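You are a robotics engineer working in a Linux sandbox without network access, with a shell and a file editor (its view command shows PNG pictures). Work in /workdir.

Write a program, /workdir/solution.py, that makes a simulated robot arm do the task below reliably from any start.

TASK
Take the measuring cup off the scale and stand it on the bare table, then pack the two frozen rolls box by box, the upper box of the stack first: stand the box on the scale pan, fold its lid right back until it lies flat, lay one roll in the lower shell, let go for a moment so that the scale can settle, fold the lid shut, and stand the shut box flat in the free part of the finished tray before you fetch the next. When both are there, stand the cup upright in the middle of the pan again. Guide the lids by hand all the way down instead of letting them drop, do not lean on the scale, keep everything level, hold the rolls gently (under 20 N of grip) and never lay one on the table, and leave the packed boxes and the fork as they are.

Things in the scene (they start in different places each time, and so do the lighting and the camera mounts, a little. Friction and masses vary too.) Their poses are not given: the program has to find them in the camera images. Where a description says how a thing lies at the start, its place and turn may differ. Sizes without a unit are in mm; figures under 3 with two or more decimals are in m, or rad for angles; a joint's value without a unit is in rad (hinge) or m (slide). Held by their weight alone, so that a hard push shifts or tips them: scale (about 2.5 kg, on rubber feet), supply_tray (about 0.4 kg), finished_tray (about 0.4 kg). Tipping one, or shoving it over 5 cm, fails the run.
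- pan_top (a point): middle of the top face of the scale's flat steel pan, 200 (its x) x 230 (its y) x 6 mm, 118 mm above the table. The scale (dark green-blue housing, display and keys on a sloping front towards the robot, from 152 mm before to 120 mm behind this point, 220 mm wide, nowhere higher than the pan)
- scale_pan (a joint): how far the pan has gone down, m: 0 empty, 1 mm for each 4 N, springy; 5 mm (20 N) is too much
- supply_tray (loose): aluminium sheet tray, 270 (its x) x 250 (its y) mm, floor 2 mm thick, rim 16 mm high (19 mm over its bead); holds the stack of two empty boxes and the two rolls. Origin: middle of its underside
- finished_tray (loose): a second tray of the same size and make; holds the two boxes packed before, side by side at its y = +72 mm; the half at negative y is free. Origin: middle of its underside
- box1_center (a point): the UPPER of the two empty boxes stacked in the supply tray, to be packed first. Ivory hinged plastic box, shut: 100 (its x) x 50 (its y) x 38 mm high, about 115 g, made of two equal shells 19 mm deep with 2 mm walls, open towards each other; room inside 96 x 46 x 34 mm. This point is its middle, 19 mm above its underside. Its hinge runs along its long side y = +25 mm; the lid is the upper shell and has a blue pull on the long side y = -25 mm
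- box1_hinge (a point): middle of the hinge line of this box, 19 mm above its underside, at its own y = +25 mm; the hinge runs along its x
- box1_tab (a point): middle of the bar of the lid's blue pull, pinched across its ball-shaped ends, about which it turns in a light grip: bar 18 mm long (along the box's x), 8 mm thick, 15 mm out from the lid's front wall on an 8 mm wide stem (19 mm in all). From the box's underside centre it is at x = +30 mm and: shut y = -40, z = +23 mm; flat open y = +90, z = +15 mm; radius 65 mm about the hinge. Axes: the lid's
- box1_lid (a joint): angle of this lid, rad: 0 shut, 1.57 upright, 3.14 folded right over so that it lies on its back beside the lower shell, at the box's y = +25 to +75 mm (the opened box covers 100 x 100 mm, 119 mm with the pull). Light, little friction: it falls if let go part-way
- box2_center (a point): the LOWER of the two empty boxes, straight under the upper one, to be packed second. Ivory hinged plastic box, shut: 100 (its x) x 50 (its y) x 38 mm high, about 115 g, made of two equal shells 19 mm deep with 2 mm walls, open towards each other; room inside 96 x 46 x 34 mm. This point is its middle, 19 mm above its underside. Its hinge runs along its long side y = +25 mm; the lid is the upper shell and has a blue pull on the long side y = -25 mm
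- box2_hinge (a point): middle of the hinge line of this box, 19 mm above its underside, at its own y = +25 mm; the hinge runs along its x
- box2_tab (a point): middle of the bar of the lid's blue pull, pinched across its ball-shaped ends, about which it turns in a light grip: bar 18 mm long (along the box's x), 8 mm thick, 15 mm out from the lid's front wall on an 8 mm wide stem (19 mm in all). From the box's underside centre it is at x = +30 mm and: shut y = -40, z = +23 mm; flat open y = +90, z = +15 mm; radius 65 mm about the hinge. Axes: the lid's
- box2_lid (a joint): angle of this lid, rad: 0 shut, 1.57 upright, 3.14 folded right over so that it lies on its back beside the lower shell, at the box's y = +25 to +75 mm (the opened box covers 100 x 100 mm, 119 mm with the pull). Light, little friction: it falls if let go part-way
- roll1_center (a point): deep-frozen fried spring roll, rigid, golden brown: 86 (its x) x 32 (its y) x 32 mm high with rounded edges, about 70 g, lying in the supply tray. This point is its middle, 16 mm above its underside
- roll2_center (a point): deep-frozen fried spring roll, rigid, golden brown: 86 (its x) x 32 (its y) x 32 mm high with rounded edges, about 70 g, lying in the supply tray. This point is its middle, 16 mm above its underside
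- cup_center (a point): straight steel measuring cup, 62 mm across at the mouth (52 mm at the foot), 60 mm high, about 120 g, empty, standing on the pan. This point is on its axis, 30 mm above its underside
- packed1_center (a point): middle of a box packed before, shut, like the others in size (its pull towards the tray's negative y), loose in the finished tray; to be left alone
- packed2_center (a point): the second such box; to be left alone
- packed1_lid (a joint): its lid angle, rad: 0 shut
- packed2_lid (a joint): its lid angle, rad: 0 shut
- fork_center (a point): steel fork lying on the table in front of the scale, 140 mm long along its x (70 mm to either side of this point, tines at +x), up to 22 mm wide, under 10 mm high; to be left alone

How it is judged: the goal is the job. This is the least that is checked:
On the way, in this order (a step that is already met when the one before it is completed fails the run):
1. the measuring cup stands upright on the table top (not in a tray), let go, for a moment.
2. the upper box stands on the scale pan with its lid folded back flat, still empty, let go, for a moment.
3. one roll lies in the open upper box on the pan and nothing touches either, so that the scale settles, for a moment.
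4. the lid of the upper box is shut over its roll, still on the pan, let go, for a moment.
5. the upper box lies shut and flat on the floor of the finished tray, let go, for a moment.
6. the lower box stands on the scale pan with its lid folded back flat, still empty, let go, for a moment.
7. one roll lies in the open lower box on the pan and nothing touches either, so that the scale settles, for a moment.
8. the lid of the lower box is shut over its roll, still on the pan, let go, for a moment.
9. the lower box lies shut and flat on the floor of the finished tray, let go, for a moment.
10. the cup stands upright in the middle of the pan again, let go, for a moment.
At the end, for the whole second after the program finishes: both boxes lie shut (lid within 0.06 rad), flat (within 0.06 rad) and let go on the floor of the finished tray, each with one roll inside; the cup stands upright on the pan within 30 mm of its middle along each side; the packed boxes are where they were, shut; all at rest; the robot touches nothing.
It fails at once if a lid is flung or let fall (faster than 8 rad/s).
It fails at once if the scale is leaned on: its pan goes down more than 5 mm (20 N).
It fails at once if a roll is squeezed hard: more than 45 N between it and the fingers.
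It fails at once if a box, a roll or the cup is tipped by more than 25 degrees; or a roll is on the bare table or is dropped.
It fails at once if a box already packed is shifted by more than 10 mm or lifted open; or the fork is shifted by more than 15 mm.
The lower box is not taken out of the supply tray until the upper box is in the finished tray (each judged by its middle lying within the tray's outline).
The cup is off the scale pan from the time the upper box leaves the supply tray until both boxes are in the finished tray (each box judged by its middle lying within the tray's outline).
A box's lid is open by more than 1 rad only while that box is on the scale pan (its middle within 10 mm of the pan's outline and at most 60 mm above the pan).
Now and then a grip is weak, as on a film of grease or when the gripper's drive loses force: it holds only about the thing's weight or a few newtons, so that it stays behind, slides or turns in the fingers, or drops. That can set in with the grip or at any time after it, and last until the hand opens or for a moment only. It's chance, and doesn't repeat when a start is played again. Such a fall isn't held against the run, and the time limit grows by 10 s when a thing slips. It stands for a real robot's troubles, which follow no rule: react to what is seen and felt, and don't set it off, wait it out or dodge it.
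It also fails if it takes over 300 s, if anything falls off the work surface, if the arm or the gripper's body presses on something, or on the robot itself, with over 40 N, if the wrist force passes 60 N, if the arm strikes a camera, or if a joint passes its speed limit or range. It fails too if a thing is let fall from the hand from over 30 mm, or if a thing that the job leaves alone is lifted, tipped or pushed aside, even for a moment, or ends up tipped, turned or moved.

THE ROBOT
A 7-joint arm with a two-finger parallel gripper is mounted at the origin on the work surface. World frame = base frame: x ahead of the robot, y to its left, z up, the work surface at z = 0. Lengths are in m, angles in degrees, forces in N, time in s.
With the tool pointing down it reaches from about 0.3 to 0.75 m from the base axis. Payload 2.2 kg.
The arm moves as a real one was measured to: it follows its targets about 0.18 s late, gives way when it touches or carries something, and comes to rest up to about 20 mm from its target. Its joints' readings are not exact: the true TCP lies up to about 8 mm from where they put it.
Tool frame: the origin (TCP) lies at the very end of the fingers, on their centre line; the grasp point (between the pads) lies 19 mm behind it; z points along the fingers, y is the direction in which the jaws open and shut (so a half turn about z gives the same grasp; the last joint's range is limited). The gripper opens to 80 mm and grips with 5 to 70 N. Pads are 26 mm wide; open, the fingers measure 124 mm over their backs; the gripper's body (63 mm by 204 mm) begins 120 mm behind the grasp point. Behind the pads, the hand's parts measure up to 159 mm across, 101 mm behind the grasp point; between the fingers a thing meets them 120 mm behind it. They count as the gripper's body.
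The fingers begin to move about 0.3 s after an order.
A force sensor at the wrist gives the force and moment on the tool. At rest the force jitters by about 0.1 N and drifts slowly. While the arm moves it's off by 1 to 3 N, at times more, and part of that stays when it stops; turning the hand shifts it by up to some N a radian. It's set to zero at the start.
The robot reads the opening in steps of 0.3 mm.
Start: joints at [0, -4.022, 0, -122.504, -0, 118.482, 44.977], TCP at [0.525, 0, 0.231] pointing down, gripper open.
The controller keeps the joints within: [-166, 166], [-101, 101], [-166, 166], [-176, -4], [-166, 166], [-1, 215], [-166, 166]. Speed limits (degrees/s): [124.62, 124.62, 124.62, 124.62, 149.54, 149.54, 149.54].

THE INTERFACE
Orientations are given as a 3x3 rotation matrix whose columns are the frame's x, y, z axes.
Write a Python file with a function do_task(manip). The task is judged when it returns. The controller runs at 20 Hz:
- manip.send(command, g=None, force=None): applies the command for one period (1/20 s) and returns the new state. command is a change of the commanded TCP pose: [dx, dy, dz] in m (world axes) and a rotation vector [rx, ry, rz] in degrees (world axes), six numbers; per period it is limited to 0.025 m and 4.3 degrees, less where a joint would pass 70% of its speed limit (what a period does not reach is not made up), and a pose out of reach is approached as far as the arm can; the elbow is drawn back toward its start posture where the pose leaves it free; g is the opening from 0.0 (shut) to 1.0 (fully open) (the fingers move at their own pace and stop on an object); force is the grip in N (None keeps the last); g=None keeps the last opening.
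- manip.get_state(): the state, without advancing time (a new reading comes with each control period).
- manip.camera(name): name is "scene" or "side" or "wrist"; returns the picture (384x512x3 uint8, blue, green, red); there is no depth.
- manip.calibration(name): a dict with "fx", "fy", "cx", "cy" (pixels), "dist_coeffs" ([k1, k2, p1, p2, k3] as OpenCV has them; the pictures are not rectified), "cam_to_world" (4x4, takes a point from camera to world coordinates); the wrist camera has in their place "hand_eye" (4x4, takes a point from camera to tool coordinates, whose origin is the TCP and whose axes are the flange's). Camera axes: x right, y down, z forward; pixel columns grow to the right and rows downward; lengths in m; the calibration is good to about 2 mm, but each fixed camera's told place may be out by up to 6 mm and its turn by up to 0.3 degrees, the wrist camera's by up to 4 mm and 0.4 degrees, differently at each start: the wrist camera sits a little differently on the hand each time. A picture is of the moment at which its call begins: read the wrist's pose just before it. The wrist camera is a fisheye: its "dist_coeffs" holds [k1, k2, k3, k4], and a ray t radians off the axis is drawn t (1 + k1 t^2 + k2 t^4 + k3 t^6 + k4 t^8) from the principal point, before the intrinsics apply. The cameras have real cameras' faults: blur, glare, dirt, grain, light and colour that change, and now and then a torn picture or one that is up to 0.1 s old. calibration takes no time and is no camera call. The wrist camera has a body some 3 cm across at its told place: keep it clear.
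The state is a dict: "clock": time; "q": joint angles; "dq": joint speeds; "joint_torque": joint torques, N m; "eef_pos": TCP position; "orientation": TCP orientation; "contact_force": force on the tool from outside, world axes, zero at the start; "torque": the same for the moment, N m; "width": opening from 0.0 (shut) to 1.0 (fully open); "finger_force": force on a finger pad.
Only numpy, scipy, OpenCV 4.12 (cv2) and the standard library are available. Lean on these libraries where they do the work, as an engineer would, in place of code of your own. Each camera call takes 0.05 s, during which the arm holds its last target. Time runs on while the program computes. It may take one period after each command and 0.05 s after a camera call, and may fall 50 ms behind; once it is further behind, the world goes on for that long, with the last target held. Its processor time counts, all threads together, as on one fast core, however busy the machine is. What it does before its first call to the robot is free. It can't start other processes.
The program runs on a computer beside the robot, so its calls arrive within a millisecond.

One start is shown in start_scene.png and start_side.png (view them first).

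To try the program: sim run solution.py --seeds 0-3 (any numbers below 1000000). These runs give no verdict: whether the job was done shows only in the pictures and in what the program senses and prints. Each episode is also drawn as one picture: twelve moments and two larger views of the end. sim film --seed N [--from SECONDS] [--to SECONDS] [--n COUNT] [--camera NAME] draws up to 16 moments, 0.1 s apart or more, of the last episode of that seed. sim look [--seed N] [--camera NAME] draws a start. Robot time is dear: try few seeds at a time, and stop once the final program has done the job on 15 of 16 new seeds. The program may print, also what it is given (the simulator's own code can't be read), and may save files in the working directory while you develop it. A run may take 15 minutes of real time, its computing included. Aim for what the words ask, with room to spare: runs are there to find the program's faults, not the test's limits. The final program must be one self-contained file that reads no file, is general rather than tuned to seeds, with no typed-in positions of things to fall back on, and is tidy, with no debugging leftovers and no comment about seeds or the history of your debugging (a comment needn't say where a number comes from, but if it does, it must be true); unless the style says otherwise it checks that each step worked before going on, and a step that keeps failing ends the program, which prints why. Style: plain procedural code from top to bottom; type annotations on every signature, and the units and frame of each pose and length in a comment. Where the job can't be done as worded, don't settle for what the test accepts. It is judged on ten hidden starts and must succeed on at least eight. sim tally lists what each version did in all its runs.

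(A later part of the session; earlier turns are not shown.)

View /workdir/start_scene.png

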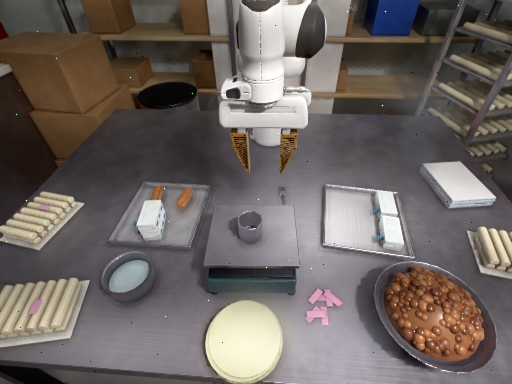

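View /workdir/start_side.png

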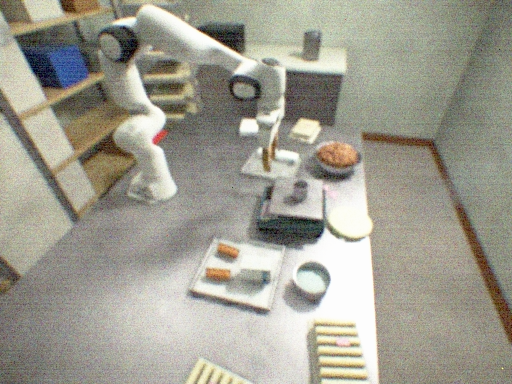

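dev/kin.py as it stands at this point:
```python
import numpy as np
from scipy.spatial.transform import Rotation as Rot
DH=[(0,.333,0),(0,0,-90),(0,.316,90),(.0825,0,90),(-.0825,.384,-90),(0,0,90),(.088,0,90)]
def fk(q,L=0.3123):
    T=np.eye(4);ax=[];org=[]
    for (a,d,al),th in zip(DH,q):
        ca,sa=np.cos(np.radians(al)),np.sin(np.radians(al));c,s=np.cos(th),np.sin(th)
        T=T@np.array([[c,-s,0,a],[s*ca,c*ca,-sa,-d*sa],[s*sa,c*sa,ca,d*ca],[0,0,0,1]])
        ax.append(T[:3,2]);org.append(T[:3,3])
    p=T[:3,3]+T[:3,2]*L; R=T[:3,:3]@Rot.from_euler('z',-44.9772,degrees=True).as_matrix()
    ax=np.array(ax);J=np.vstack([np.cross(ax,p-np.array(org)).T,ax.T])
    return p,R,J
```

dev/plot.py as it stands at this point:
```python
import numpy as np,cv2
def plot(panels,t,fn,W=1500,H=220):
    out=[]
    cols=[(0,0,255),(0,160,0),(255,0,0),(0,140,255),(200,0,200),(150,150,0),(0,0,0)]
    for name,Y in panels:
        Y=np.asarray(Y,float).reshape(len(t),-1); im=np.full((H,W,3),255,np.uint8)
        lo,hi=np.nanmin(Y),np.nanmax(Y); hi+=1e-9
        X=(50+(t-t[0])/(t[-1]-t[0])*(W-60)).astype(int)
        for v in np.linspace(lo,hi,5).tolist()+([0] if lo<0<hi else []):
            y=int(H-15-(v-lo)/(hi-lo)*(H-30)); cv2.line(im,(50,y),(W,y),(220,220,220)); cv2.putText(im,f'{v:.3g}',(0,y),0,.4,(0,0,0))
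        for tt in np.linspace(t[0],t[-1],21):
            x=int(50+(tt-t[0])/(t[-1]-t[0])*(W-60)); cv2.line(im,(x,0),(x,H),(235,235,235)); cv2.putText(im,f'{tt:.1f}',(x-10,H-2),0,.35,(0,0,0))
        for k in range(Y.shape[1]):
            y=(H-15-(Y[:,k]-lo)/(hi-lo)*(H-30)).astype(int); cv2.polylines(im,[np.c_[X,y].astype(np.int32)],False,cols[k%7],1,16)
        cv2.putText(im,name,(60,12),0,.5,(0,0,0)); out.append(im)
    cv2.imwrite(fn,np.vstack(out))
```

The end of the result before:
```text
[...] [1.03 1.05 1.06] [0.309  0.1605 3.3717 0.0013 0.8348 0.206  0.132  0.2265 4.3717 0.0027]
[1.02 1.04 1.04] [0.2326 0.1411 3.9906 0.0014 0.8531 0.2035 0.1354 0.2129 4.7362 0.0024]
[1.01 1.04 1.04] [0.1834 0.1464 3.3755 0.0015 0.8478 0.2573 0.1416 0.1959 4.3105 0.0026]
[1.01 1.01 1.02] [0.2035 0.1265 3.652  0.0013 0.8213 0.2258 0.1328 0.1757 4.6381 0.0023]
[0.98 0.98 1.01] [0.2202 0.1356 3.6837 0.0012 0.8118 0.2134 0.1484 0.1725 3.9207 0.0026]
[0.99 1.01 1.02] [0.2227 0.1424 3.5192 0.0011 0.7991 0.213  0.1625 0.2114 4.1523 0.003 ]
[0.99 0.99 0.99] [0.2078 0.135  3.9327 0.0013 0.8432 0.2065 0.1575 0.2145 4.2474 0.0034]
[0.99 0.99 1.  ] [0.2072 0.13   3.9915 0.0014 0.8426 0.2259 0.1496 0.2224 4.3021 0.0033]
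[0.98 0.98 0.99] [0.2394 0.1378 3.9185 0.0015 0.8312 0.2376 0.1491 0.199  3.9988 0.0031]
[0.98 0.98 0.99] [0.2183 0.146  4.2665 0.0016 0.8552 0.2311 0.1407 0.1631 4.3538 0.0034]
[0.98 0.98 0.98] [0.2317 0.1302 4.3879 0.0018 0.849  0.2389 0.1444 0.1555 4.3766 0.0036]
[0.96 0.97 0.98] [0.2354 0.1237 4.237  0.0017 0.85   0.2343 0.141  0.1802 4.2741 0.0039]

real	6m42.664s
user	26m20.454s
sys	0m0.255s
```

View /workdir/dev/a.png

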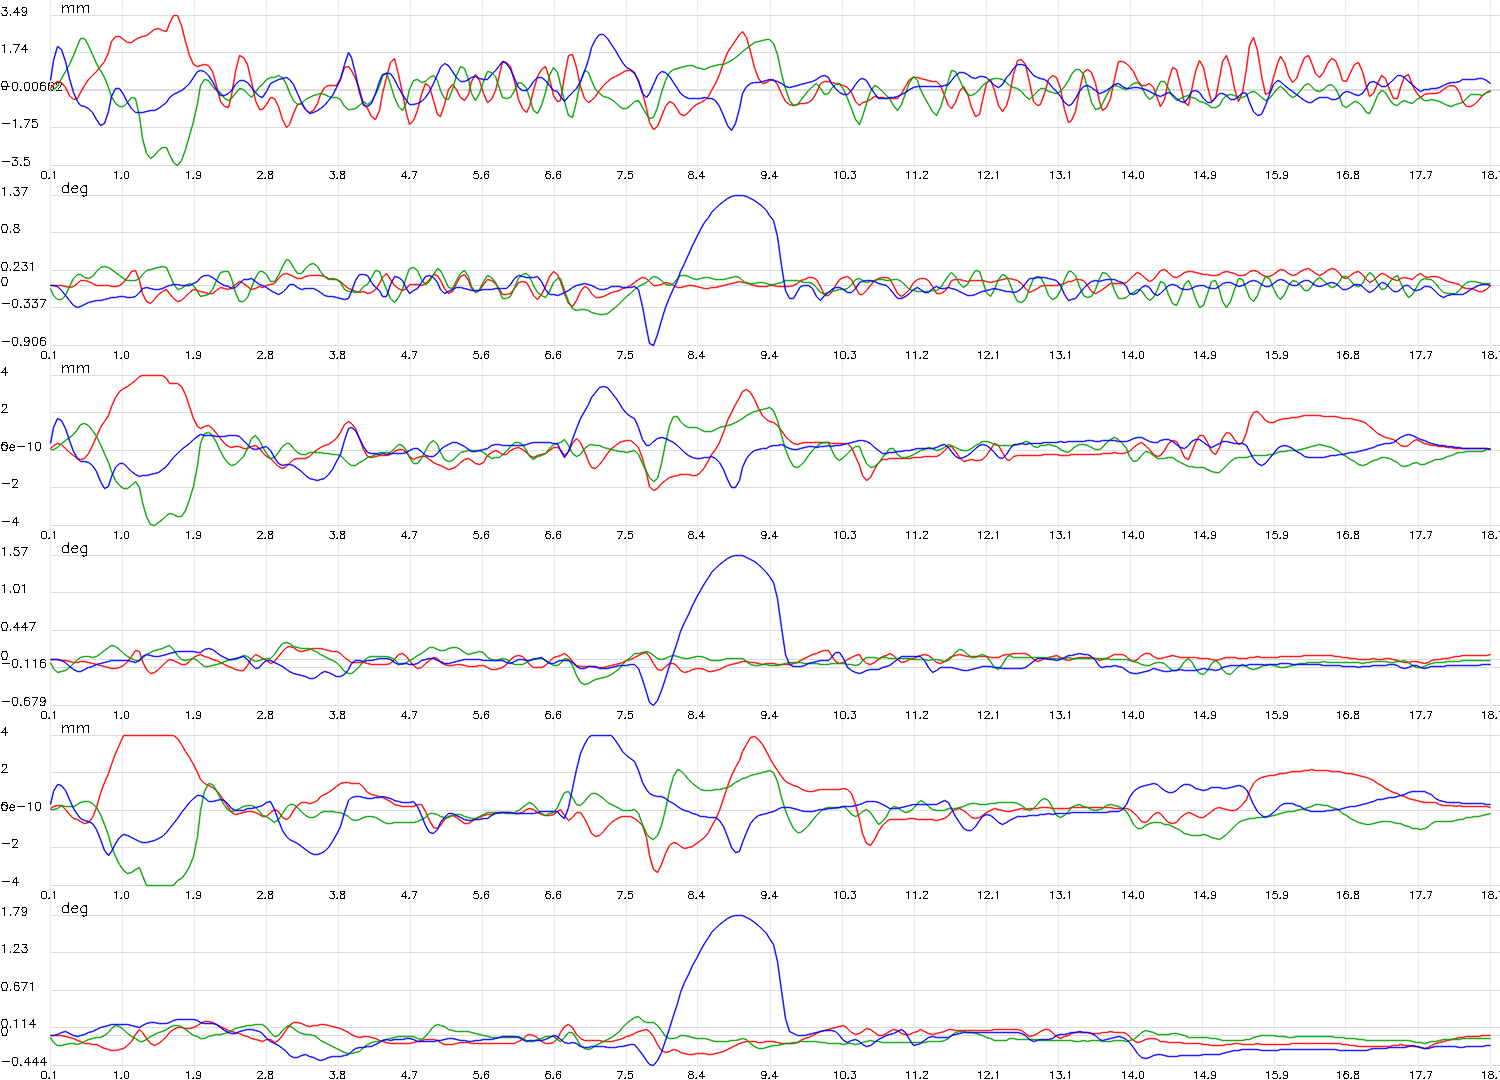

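```bash
cd /workdir; cat > dev/motion0.py <<'E'
import numpy as np
from scipy.spatial.transform import Rotation as Rot
from kin import fk
F=np.array([.3,1,.3,.9,.72,.72,.4]);G=np.array([0,-2.3,0,.63,.2,.04,.07])
def down(yaw,tilt=0): return Rot.from_euler('zx',[yaw,tilt],degrees=True).as_matrix()@np.diag([1.,-1,-1])
def diff(a,b): return np.r_[a[0]-b[0],Rot.from_matrix(a[1]@b[1].T).as_rotvec()]
class Arm:
    def __init__(s,m):
        s.m=m;s.s=m.get_state();s.cmd=(np.array([.525,0,.2311]),down(0));s.refs=[(s.s['eef_pos'],s.s['orientation'])]*8;s.fr=np.zeros(7);s.bias=np.zeros(6);s.log=[];s.shots=[]
    def step(a,p,R,g=None,f=None):
        kp,ki,lam,w,fc,ge,kd,lead,ka,w2=.25,.2,3.3,.0017,.82,.2,.12,.2,4,.004
        s=a.s;refs=a.refs;refs.append((p,R));q=np.radians(s['q']);J=fk(q)[2];Jf=fk(q,.107)[2];Jp=np.linalg.pinv(J)
        K=np.diag([40,30,50,25,35,25,10.])+Jf.T@np.diag([400]*3+[15]*3)@Jf
        e=diff(refs[-4],(s['eef_pos'],s['orientation']));v=diff(refs[-1],refs[-2]);ac=v-diff(refs[-2],refs[-3])
        sp=max(np.linalg.norm(v[:3]),np.linalg.norm(diff(refs[-5],refs[-6])[:3]))*20
        ew=(e+kd*(diff(refs[-3],refs[-5])*10-J@np.radians(s['dq'])))/(1+(sp/.15)**2)
        a.fr=np.clip(a.fr+(Jp@v)/w+lam*.05*(Jp@ew)/w,-1,1);a.bias+=ki*.05*ew
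        tau=fc*F*a.fr+G+ge*F*np.clip(Jp@ew/w2,-1,1)
        off=J@np.linalg.solve(K,tau)+a.bias+kp*ew+lead*v+ka*ac
        c=(p+off[:3],Rot.from_rotvec(off[3:]).as_matrix()@R);d=diff(c,a.cmd)
        d/=max(1,np.linalg.norm(d[:3])/.024,np.degrees(np.linalg.norm(d[3:]))/4.1,np.degrees(np.abs(Jp@d)).max()/4.0)
        a.cmd=(a.cmd[0]+d[:3],Rot.from_rotvec(d[3:]).as_matrix()@a.cmd[1])
        a.s=dict(a.m.send(np.r_[d[:3],np.degrees(d[3:])],g,f));a.s['cp'],a.s['cR']=a.cmd;a.s['e']=-diff(refs[-4],(a.s['eef_pos'],a.s['orientation']));a.log.append(a.s)
    def move(a,p,R,T,hold=.5,g=None,f=None):
        p0,R0=a.refs[-1];rv=Rot.from_matrix(R@R0.T).as_rotvec();n=int(T*20);p=np.array(p,float)
        for i in range(1,n+1):
            u=i/n;u=u*u*(3-2*u);a.step(p0+u*(p-p0),Rot.from_rotvec(rv*u).as_matrix()@R0,g,f)
        for i in range(int(hold*20)): a.step(p,R,g,f)
    def shot(a,n='wrist'):
        s=dict(a.m.get_state());a.shots.append((n,s,a.m.camera(n)))
E
cat > dev/p2.py <<'E'
import sys,pickle,hashlib
sys.path.insert(0,'/workdir/dev')
from motion0 import *
import time
def do_task(m):
    a=Arm(m);a.shot()
    a.move([.43,0,.42],down(0),1.2);a.shot();a.shot('scene');a.shot('side')
    for sg in (-1,1):
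        a.move([.42,sg*.3,.33],down(0),1.5 if sg<0 else 2.5);a.shot()
        a.move([.48,sg*.33,.17],down(0),1.2);a.shot()
        a.move([.38,sg*.33,.14],down(0),.8);a.shot()
        if sg<0:a.move([.38,sg*.3,.25],down(0),.8,0)
    pickle.dump((a.log,a.shots,{n:m.calibration(n) for n in('scene','side','wrist')}),open(f'dev/data/s_{time.time_ns()}.pkl','wb'))
E
for s in 1 2 5 8 11 20 22 29; do sim run dev/p2.py --seeds $s | head -3; mv dev/data/s_*.pkl dev/data/sv$s.pkl; done
cat > dev/a4.py <<'E'
import pickle,numpy as np,cv2,sys
sys.path.insert(0,'dev')
from plot import plot
P=[];rows=[]
for sd in (1,2,5,8,11,20,22,29):
    log,shots,cal=pickle.load(open(f'dev/data/sv{sd}.pkl','rb'));G=lambda k:np.array([s[k] for s in log])
    P.append((str(sd),np.clip(G('e')[:,:3]*1e3,-5,5)));rows.append(np.hstack([cv2.resize(shots[i][2],None,fx=.66,fy=.66,interpolation=cv2.INTER_AREA) for i in (1,4,5,7,8,9)]))
    print(cal['wrist']['hand_eye'][:3,3],cal['wrist']['fx'],cal['wrist']['dist_coeffs'],cal['scene']['dist_coeffs'])
plot(P[:5],G('clock'),'dev/a.png',H=150);cv2.imwrite('dev/b.png',np.vstack(rows))
E
python3 dev/a4.py
```

View /workdir/dev/a.png

View /workdir/dev/b.png

```text
seed 1: ran (15.3 s)
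  peaks (forces smoothed over 0.04 s; joint_speed as a share of its limit): {'wrist_N': 1.22, 'joint_speed': 0.28}
seed 1 drawn, picture: /workdir/pics/film_3_1.png
seed 2: ran (15.3 s)
  peaks (forces smoothed over 0.04 s; joint_speed as a share of its limit): {'wrist_N': 1.23, 'joint_speed': 0.28}
seed 2 drawn, picture: /workdir/pics/film_4_2.png
seed 5: ran (15.3 s)
  peaks (forces smoothed over 0.04 s; joint_speed as a share of its limit): {'wrist_N': 1.23, 'joint_speed': 0.28}
seed 5 drawn, picture: /workdir/pics/film_5_5.png
seed 8: ran (15.3 s)
  peaks (forces smoothed over 0.04 s; joint_speed as a share of its limit): {'wrist_N': 1.23, 'joint_speed': 0.28}
seed 8 drawn, picture: /workdir/pics/film_6_8.png
seed 11: ran (15.3 s)
  peaks (forces smoothed over 0.04 s; joint_speed as a share of its limit): {'wrist_N': 1.22, 'joint_speed': 0.28}
seed 11 drawn, picture: /workdir/pics/film_7_11.png
seed 20: ran (15.3 s)
  peaks (forces smoothed over 0.04 s; joint_speed as a share of its limit): {'wrist_N': 1.22, 'joint_speed': 0.28}
seed 20 drawn, picture: /workdir/pics/film_8_20.png
seed 22: ran (15.3 s)
  peaks (forces smoothed over 0.04 s; joint_speed as a share of its limit): {'wrist_N': 1.21, 'joint_speed': 0.28}
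seed 22 drawn, picture: /workdir/pics/film_9_22.png
seed 29: ran (15.3 s)
  peaks (forces smoothed over 0.04 s; joint_speed as a share of its limit): {'wrist_N': 1.22, 'joint_speed': 0.28}
seed 29 drawn, picture: /workdir/pics/film_10_29.png
[ 0.07117243  0.01138515 -0.18495481] 335.44000000000005 [-0.012  0.     0.     0.   ] [0. 0. 0. 0. 0.]
[ 0.07117539  0.01138476 -0.18495189] 335.44000000000005 [-0.012  0.     0.     0.   ] [0. 0. 0. 0. 0.]
[ 0.07117551  0.01138571 -0.18495382] 335.44000000000005 [-0.012  0.     0.     0.   ] [0. 0. 0. 0. 0.]
[ 0.07117612  0.01138473 -0.18495132] 335.44000000000005 [-0.012  0.     0.     0.   ] [0. 0. 0. 0. 0.]
[ 0.07117405  0.01138324 -0.18494964] 335.44000000000005 [-0.012  0.     0.     0.   ] [0. 0. 0. 0. 0.]
[ 0.07117394  0.01138566 -0.18495482] 335.44000000000005 [-0.012  0.     0.     0.   ] [0. 0. 0. 0. 0.]
[ 0.07116975  0.01138392 -0.1849541 ] 335.44000000000005 [-0.012  0.     0.     0.   ] [0. 0. 0. 0. 0.]
[ 0.07116907  0.01138443 -0.18495567] 335.44000000000005 [-0.012  0.     0.     0.   ] [0. 0. 0. 0. 0.]
```

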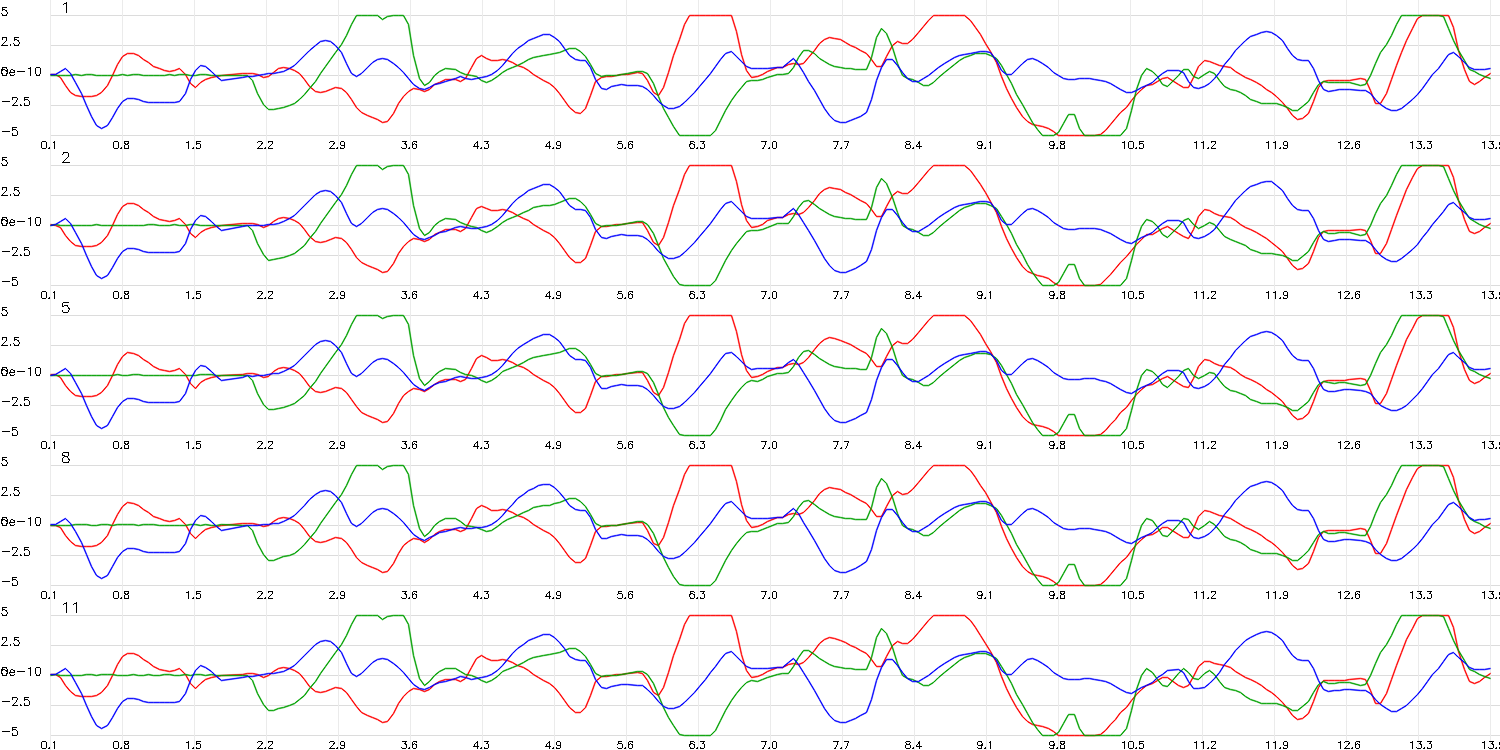

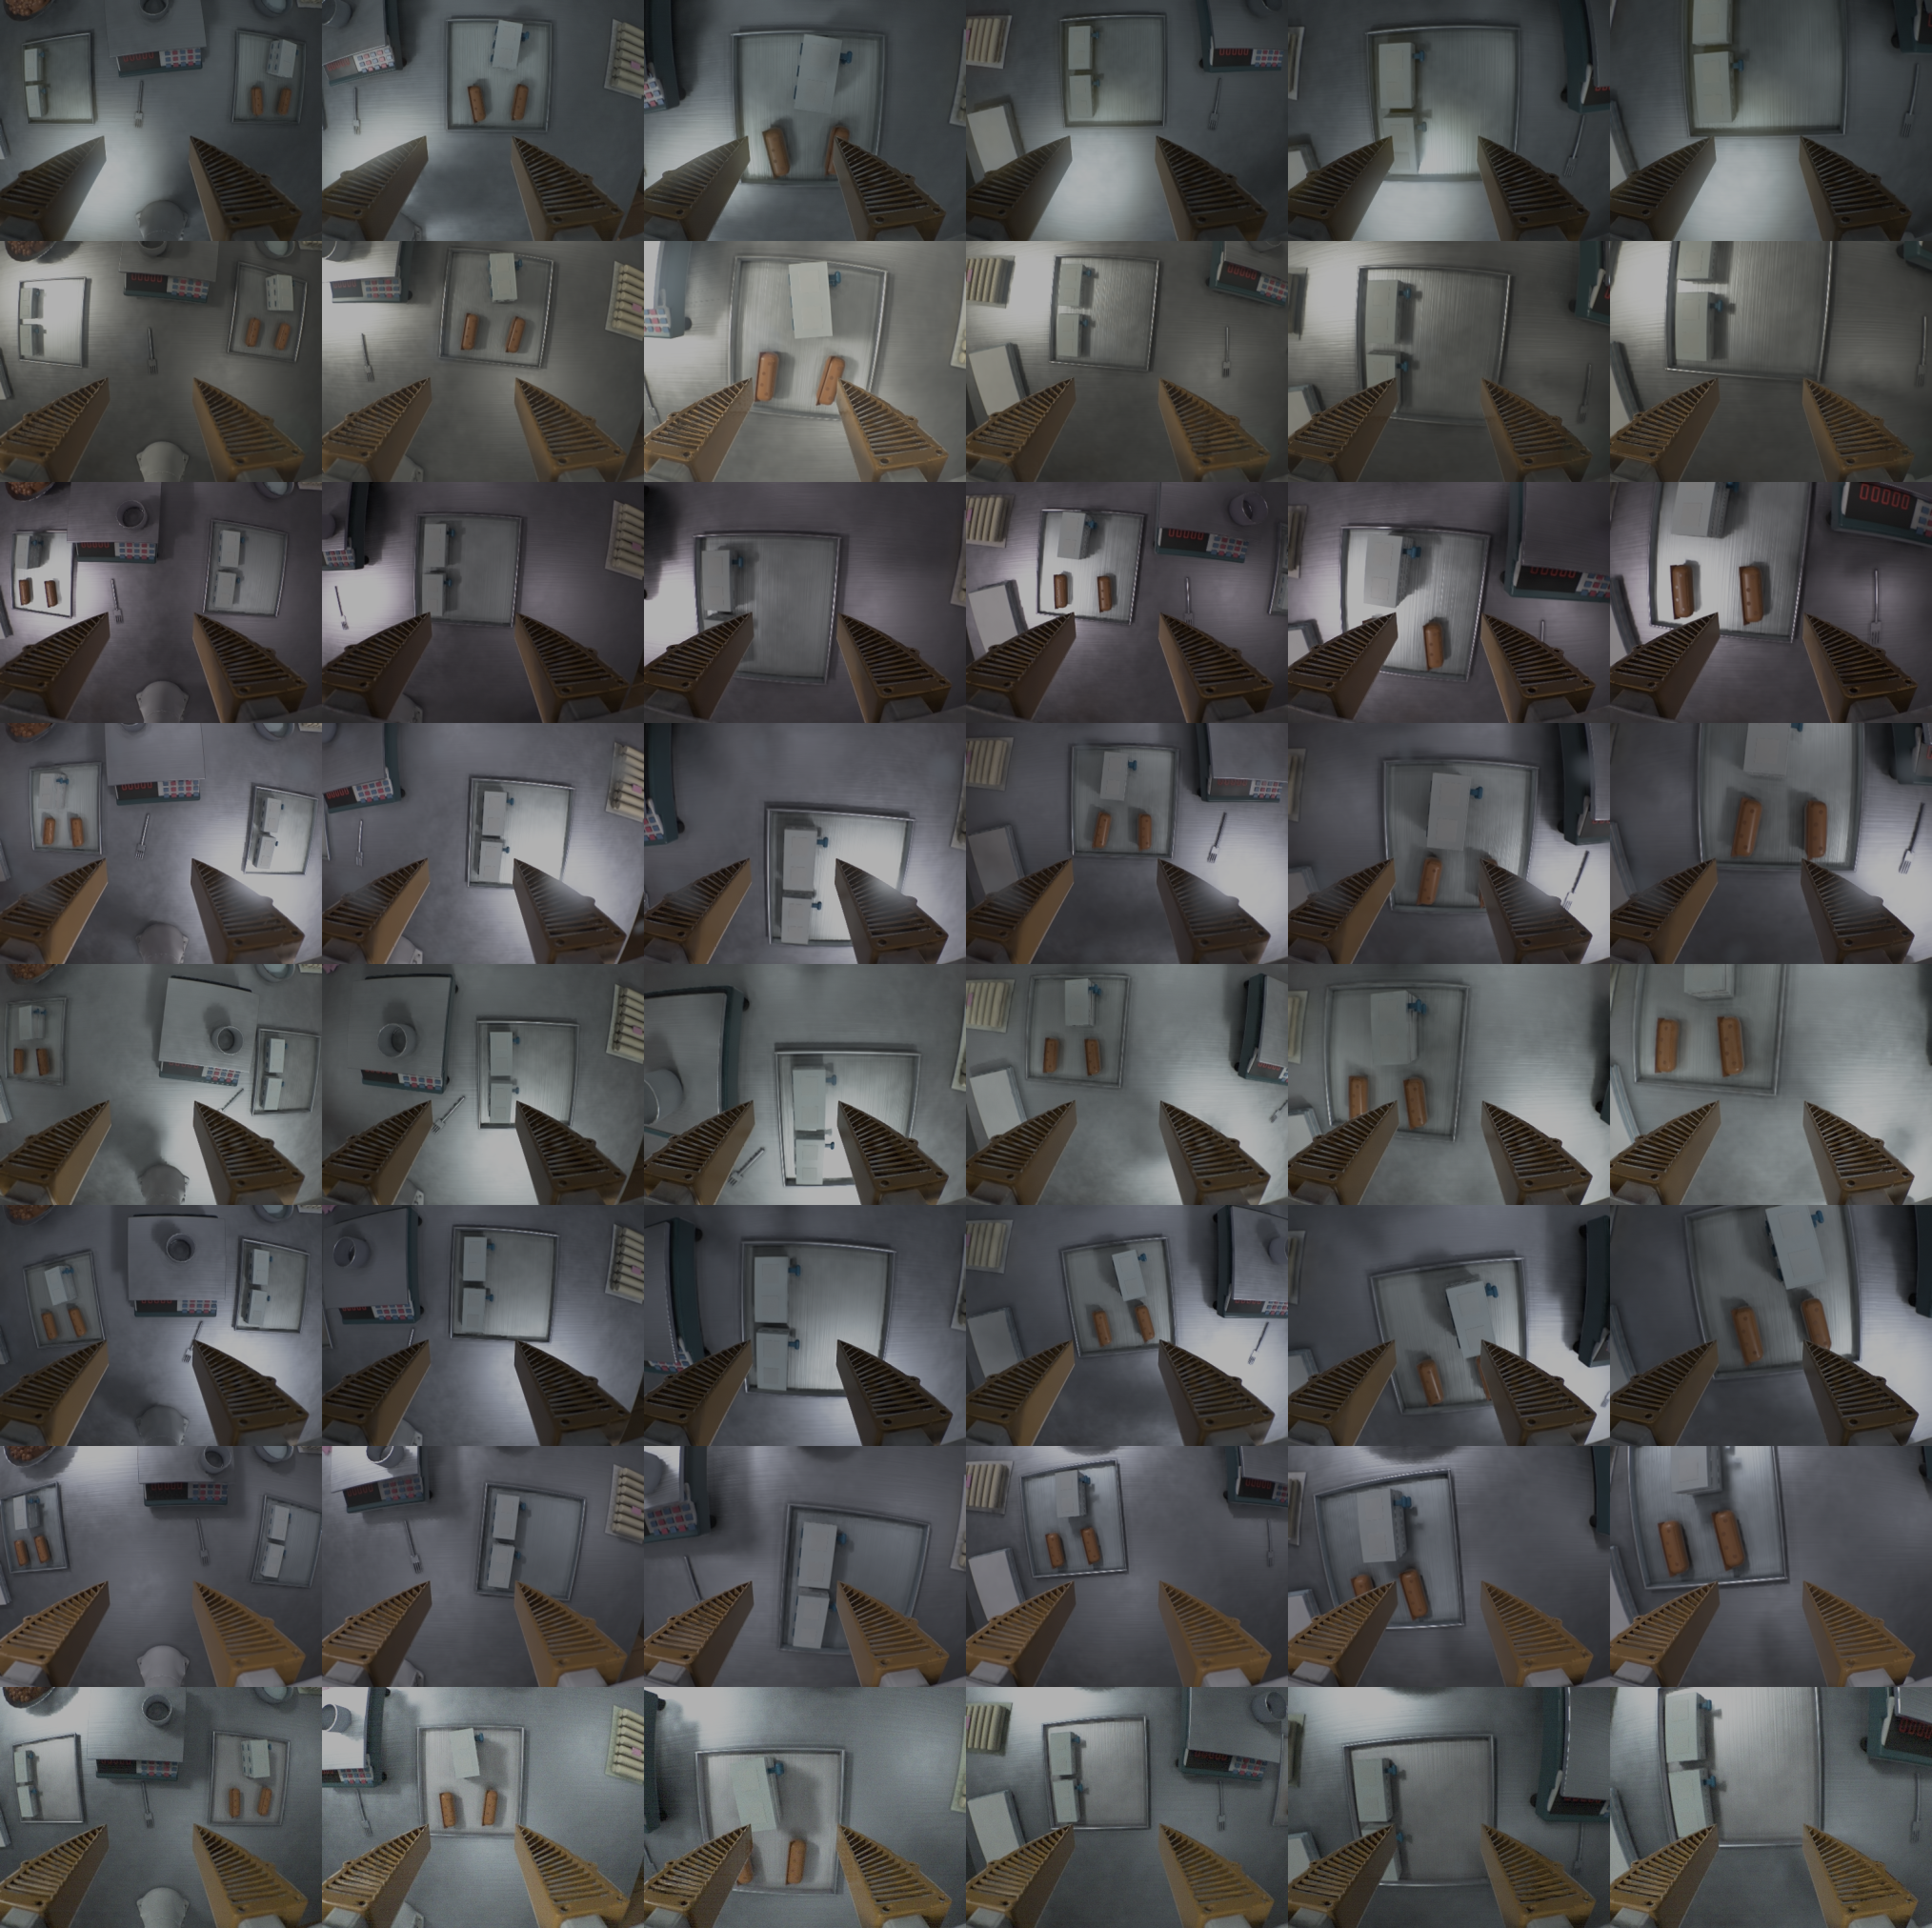

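```bash
cd /workdir; cat > dev/a5.py <<'E'
import pickle,numpy as np,cv2,sys
np.set_printoptions(precision=2,suppress=True,linewidth=150)
log,shots,cal=pickle.load(open('dev/data/sv1.pkl','rb'));c=cal['wrist'];H=c['hand_eye']
def proj(P):
    X=(np.asarray(P,float)-H[:3,3])@H[:3,:3];r=np.hypot(X[:,0],X[:,1]);t=np.arctan2(r,X[:,2]);d=t*(1-.012*t*t)/r
    return np.c_[X[:,0]*d*c['fx']+c['cx'],X[:,1]*d*c['fy']+c['cy']]
ims=[cv2.imread(f'dev/look/wrist_{s}.png').astype(np.float32) for s in range(6,30)]
out=[]
for im in (np.mean(ims,0),ims[3]):
    ch=(im[...,2]-im[...,0])/(im.sum(2)+30)
    v=np.clip(im*1.6,0,255).astype(np.uint8) if len(out) else cv2.cvtColor(np.clip(ch*900+60,0,255).astype(np.uint8),8)
    v=cv2.resize(v,None,fx=4,fy=4,interpolation=cv2.INTER_CUBIC)
    for sg in (1,-1):
        for a,b in [((13,40,0),(-13,40,0)),((13,40,0),(13,40,-100)),((-13,40,0),(-13,40,-100)),((13,41,0),(13,62,-100))]:
            P=np.linspace(a,b,11)*[1,sg,1]/1e3
            for u in proj(P): cv2.circle(v,tuple(((u+.5)*4).astype(int)),2,(0,255,0),-1)
    out.append(v[190*4:])
cv2.imwrite('dev/a.png',np.vstack(out))
E
python3 dev/a5.py
```

View /workdir/dev/a.png

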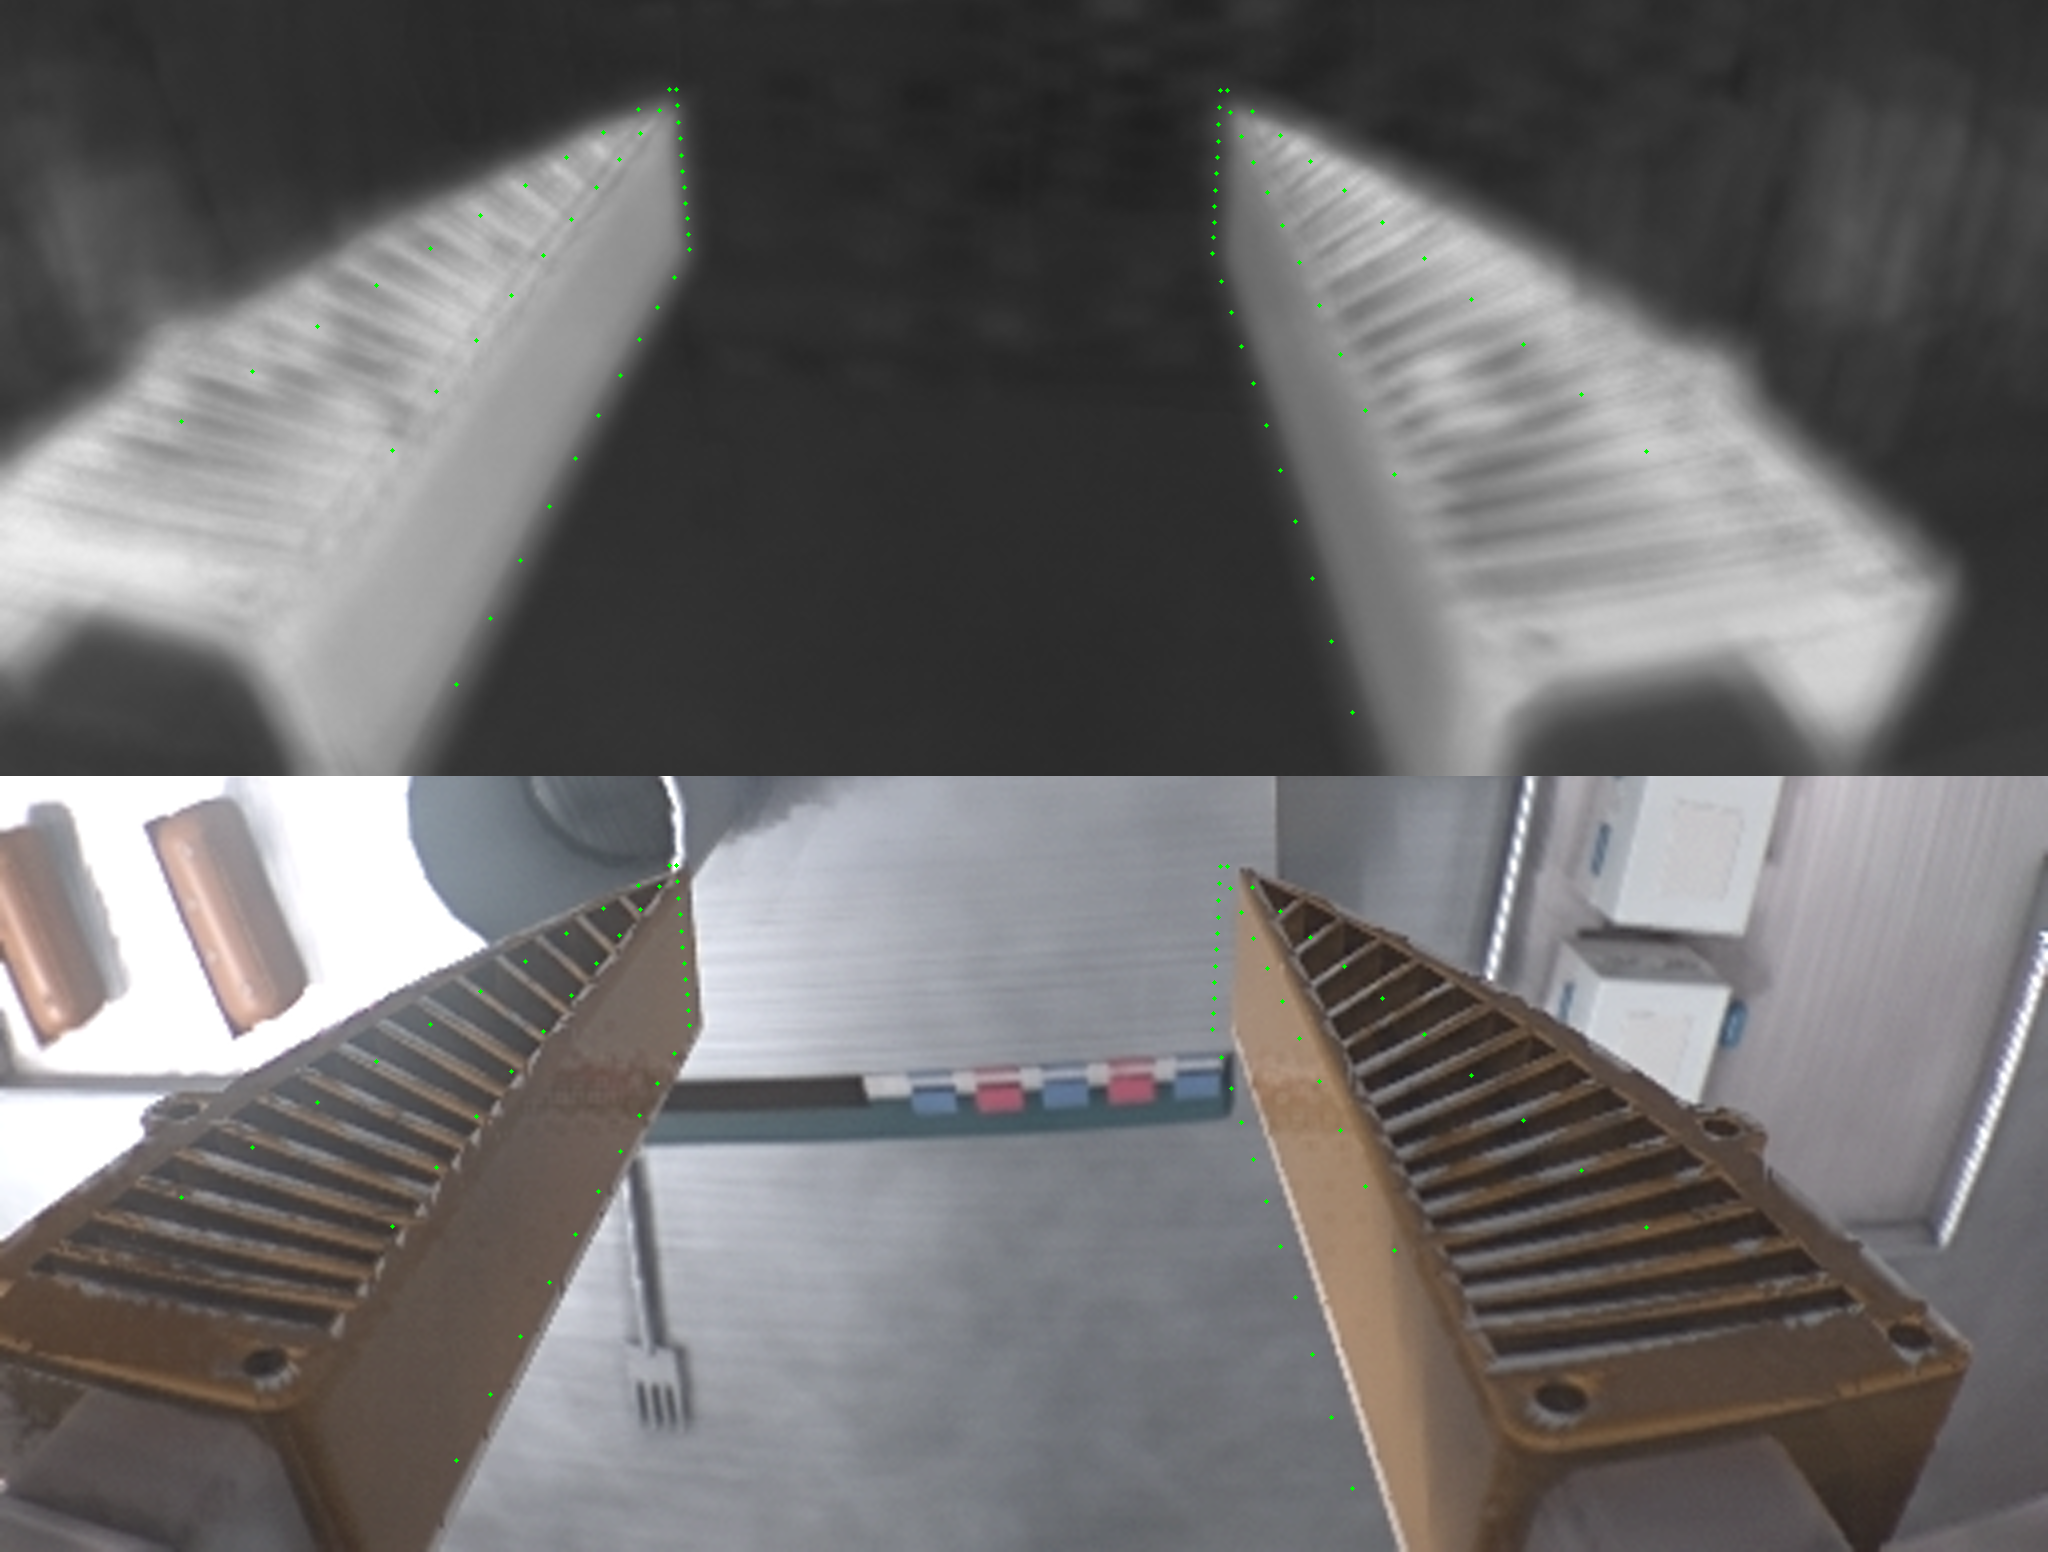

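```bash
cd /workdir; cat > dev/a6.py <<'E'
import pickle,numpy as np,cv2,sys
from scipy.optimize import least_squares
from scipy.ndimage import map_coordinates,gaussian_filter1d
from scipy.spatial.transform import Rotation as Rot
np.set_printoptions(precision=2,suppress=True,linewidth=150)
log,shots,cal=pickle.load(open('dev/data/sv1.pkl','rb'));c=cal['wrist'];H=c['hand_eye']
def proj(P,x):
    X=(np.asarray(P,float)/1e3-H[:3,3]-x[:3]/1e3)@H[:3,:3]@Rot.from_rotvec(x[3:],degrees=True).as_matrix();r=np.hypot(X[:,0],X[:,1]);t=np.arctan2(r,X[:,2]);d=t*(1-.012*t*t)/r
    return np.c_[X[:,0]*d*c['fx']+c['cx'],X[:,1]*d*c['fy']+c['cy']]
def model(g):
    zt,yi,hw,yb,sl,yi2=g;A=[];B=[]
    for sg in (1,-1):
        for a,b,n in [((hw-3,yi,zt),(-hw+3,yi,zt),3),((-hw,yi,zt-5),(-hw,yi2,-95),8),((hw,yb+sl*5,-5),(hw,yb+sl*70,-70),6)]:
            P=np.linspace(a,b,n+1)*[1,sg,1];A+=list(P[:-1]);B+=list(P[1:])
    return np.array(A),np.array(B)
def meas(im,g,x,R):
    A,B=model(g);a,b=proj(A,x),proj(B,x);t=b-a;n=np.c_[t[:,1],-t[:,0]];n/=np.linalg.norm(n,axis=1)[:,None]
    o=np.arange(-R,R+.01,.25);u=a[:,None,None]+t[:,None,None]*np.linspace(0,1,10)[None,:,None,None]+n[:,None,None]*o[None,None,:,None]
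    ch=(im[...,2]-im[...,0])/(im.sum(2)+30)
    pr=map_coordinates(ch,[u[...,1],u[...,0]],order=1).mean(1);d=gaussian_filter1d(pr,3,order=1)
    sg=np.sign(pr[:,-8:].mean(1)-pr[:,:8].mean(1));k=(d*sg[:,None]).argmax(1)
    return (a+b)/2+n*o[k][:,None],n
ims=[cv2.imread(f'dev/look/wrist_{s}.png').astype(np.float32) for s in range(6,30)]
g=np.array([-1,41,13,42,.3,41]);X=np.zeros((len(ims),6));sd=np.array([2,2,2,.2,.2,.2])
for R in (12,8,4,3):
    M=[meas(im,g,x,R) for im,x in zip(ims,X)]
    def res(v):
        A,B=model(v[:6]);r=[]
        for (p,n),x in zip(M,v[6:].reshape(-1,6)): r+=[(((proj(A,x)+proj(B,x))/2-p)*n).sum(1)/.4,x/sd]
        return np.concatenate(r)
    r=least_squares(res,np.r_[g,X.ravel()],loss='soft_l1',max_nfev=15);g=r.x[:6];X=r.x[6:].reshape(-1,6);print(g,np.median(np.abs(r.fun))*.4)
print(X,X.mean(0),X.std(0));print(r.fun.reshape(len(ims),-1).mean(0)*.4)
E
python3 dev/a6.py
```

```text
[-0.84 40.19 12.45 41.49  0.42 40.6 ] 0.6649573472936977
[-3.69 39.7  11.4  42.86  0.44 39.77] 0.22894158486470417
[-4.42 39.54 11.17 43.27  0.44 39.63] 0.22164259906299397
[-4.48 39.53 11.11 43.58  0.44 39.62] 0.23843967445005163
[[-0.65 -1.95  2.79  0.05 -0.03  0.11]
 [-0.1   1.02 -0.54 -0.18 -0.2   0.32]
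 [-0.13  0.62  0.64  0.14 -0.26 -0.36]
 [ 0.21 -3.24  0.19 -0.49  0.14 -0.24]
 [ 0.89  1.27 -1.95  0.2   0.2   0.27]
 [ 2.36 -2.31 -0.56  0.06 -0.25 -0.59]
 [-2.4  -1.02  1.57  0.2   0.11 -0.06]
 [-0.51 -2.97  1.19  0.02 -0.09 -0.29]
 [ 0.97 -2.27 -0.56  0.01  0.13  0.  ]
 [-0.88  2.79  2.31 -0.06 -0.22 -0.42]
 [ 1.18  0.01  1.17  0.13 -0.14 -0.04]
 [-2.86 -0.89  1.72 -0.02  0.02 -0.51]
 [ 2.5  -1.59  1.11 -0.36 -0.   -0.06]
 [ 0.79  0.46 -1.31 -0.19  0.09 -0.33]
 [-1.5  -1.67  2.18  0.25  0.02 -0.21]
 [-2.12 -0.63 -0.41  0.09 -0.17  0.07]
 [ 0.55 -0.67 -1.85 -0.03 -0.18  0.38]
 [-0.05 -2.02  1.97  0.2   0.08 -0.46]
 [-3.87  1.49 -2.64  0.02  0.25  0.16]
 [ 1.07  0.18 -1.01  0.05  0.38 -0.21]
 [ 3.91 -0.45 -1.   -0.52  0.11 -0.06]
 [-0.73 -3.22 -3.79 -0.04 -0.15 -0.18]
 [-1.1   0.83 -3.23 -0.57 -0.07 -0.12]
 [ 1.21 -0.98  0.28  0.07 -0.07  0.29]] [-0.05 -0.72 -0.07 -0.04 -0.01 -0.11] [1.74 1.57 1.77 0.23 0.16 0.27]
[ 0.01 -0.11 -0.07  0.02  0.12  0.11 -0.    0.03 -0.06  0.05 -0.04  0.38  0.32  0.01 -0.54 -0.56  1.19 -0.06 -0.05 -0.03 -0.12 -0.05  0.01 -0.02
 -0.04 -0.07 -0.01 -0.02 -0.18 -0.05  0.2   0.5   0.23 -0.97 -0.01 -0.14 -0.01 -0.08 -0.02 -0.21]
```

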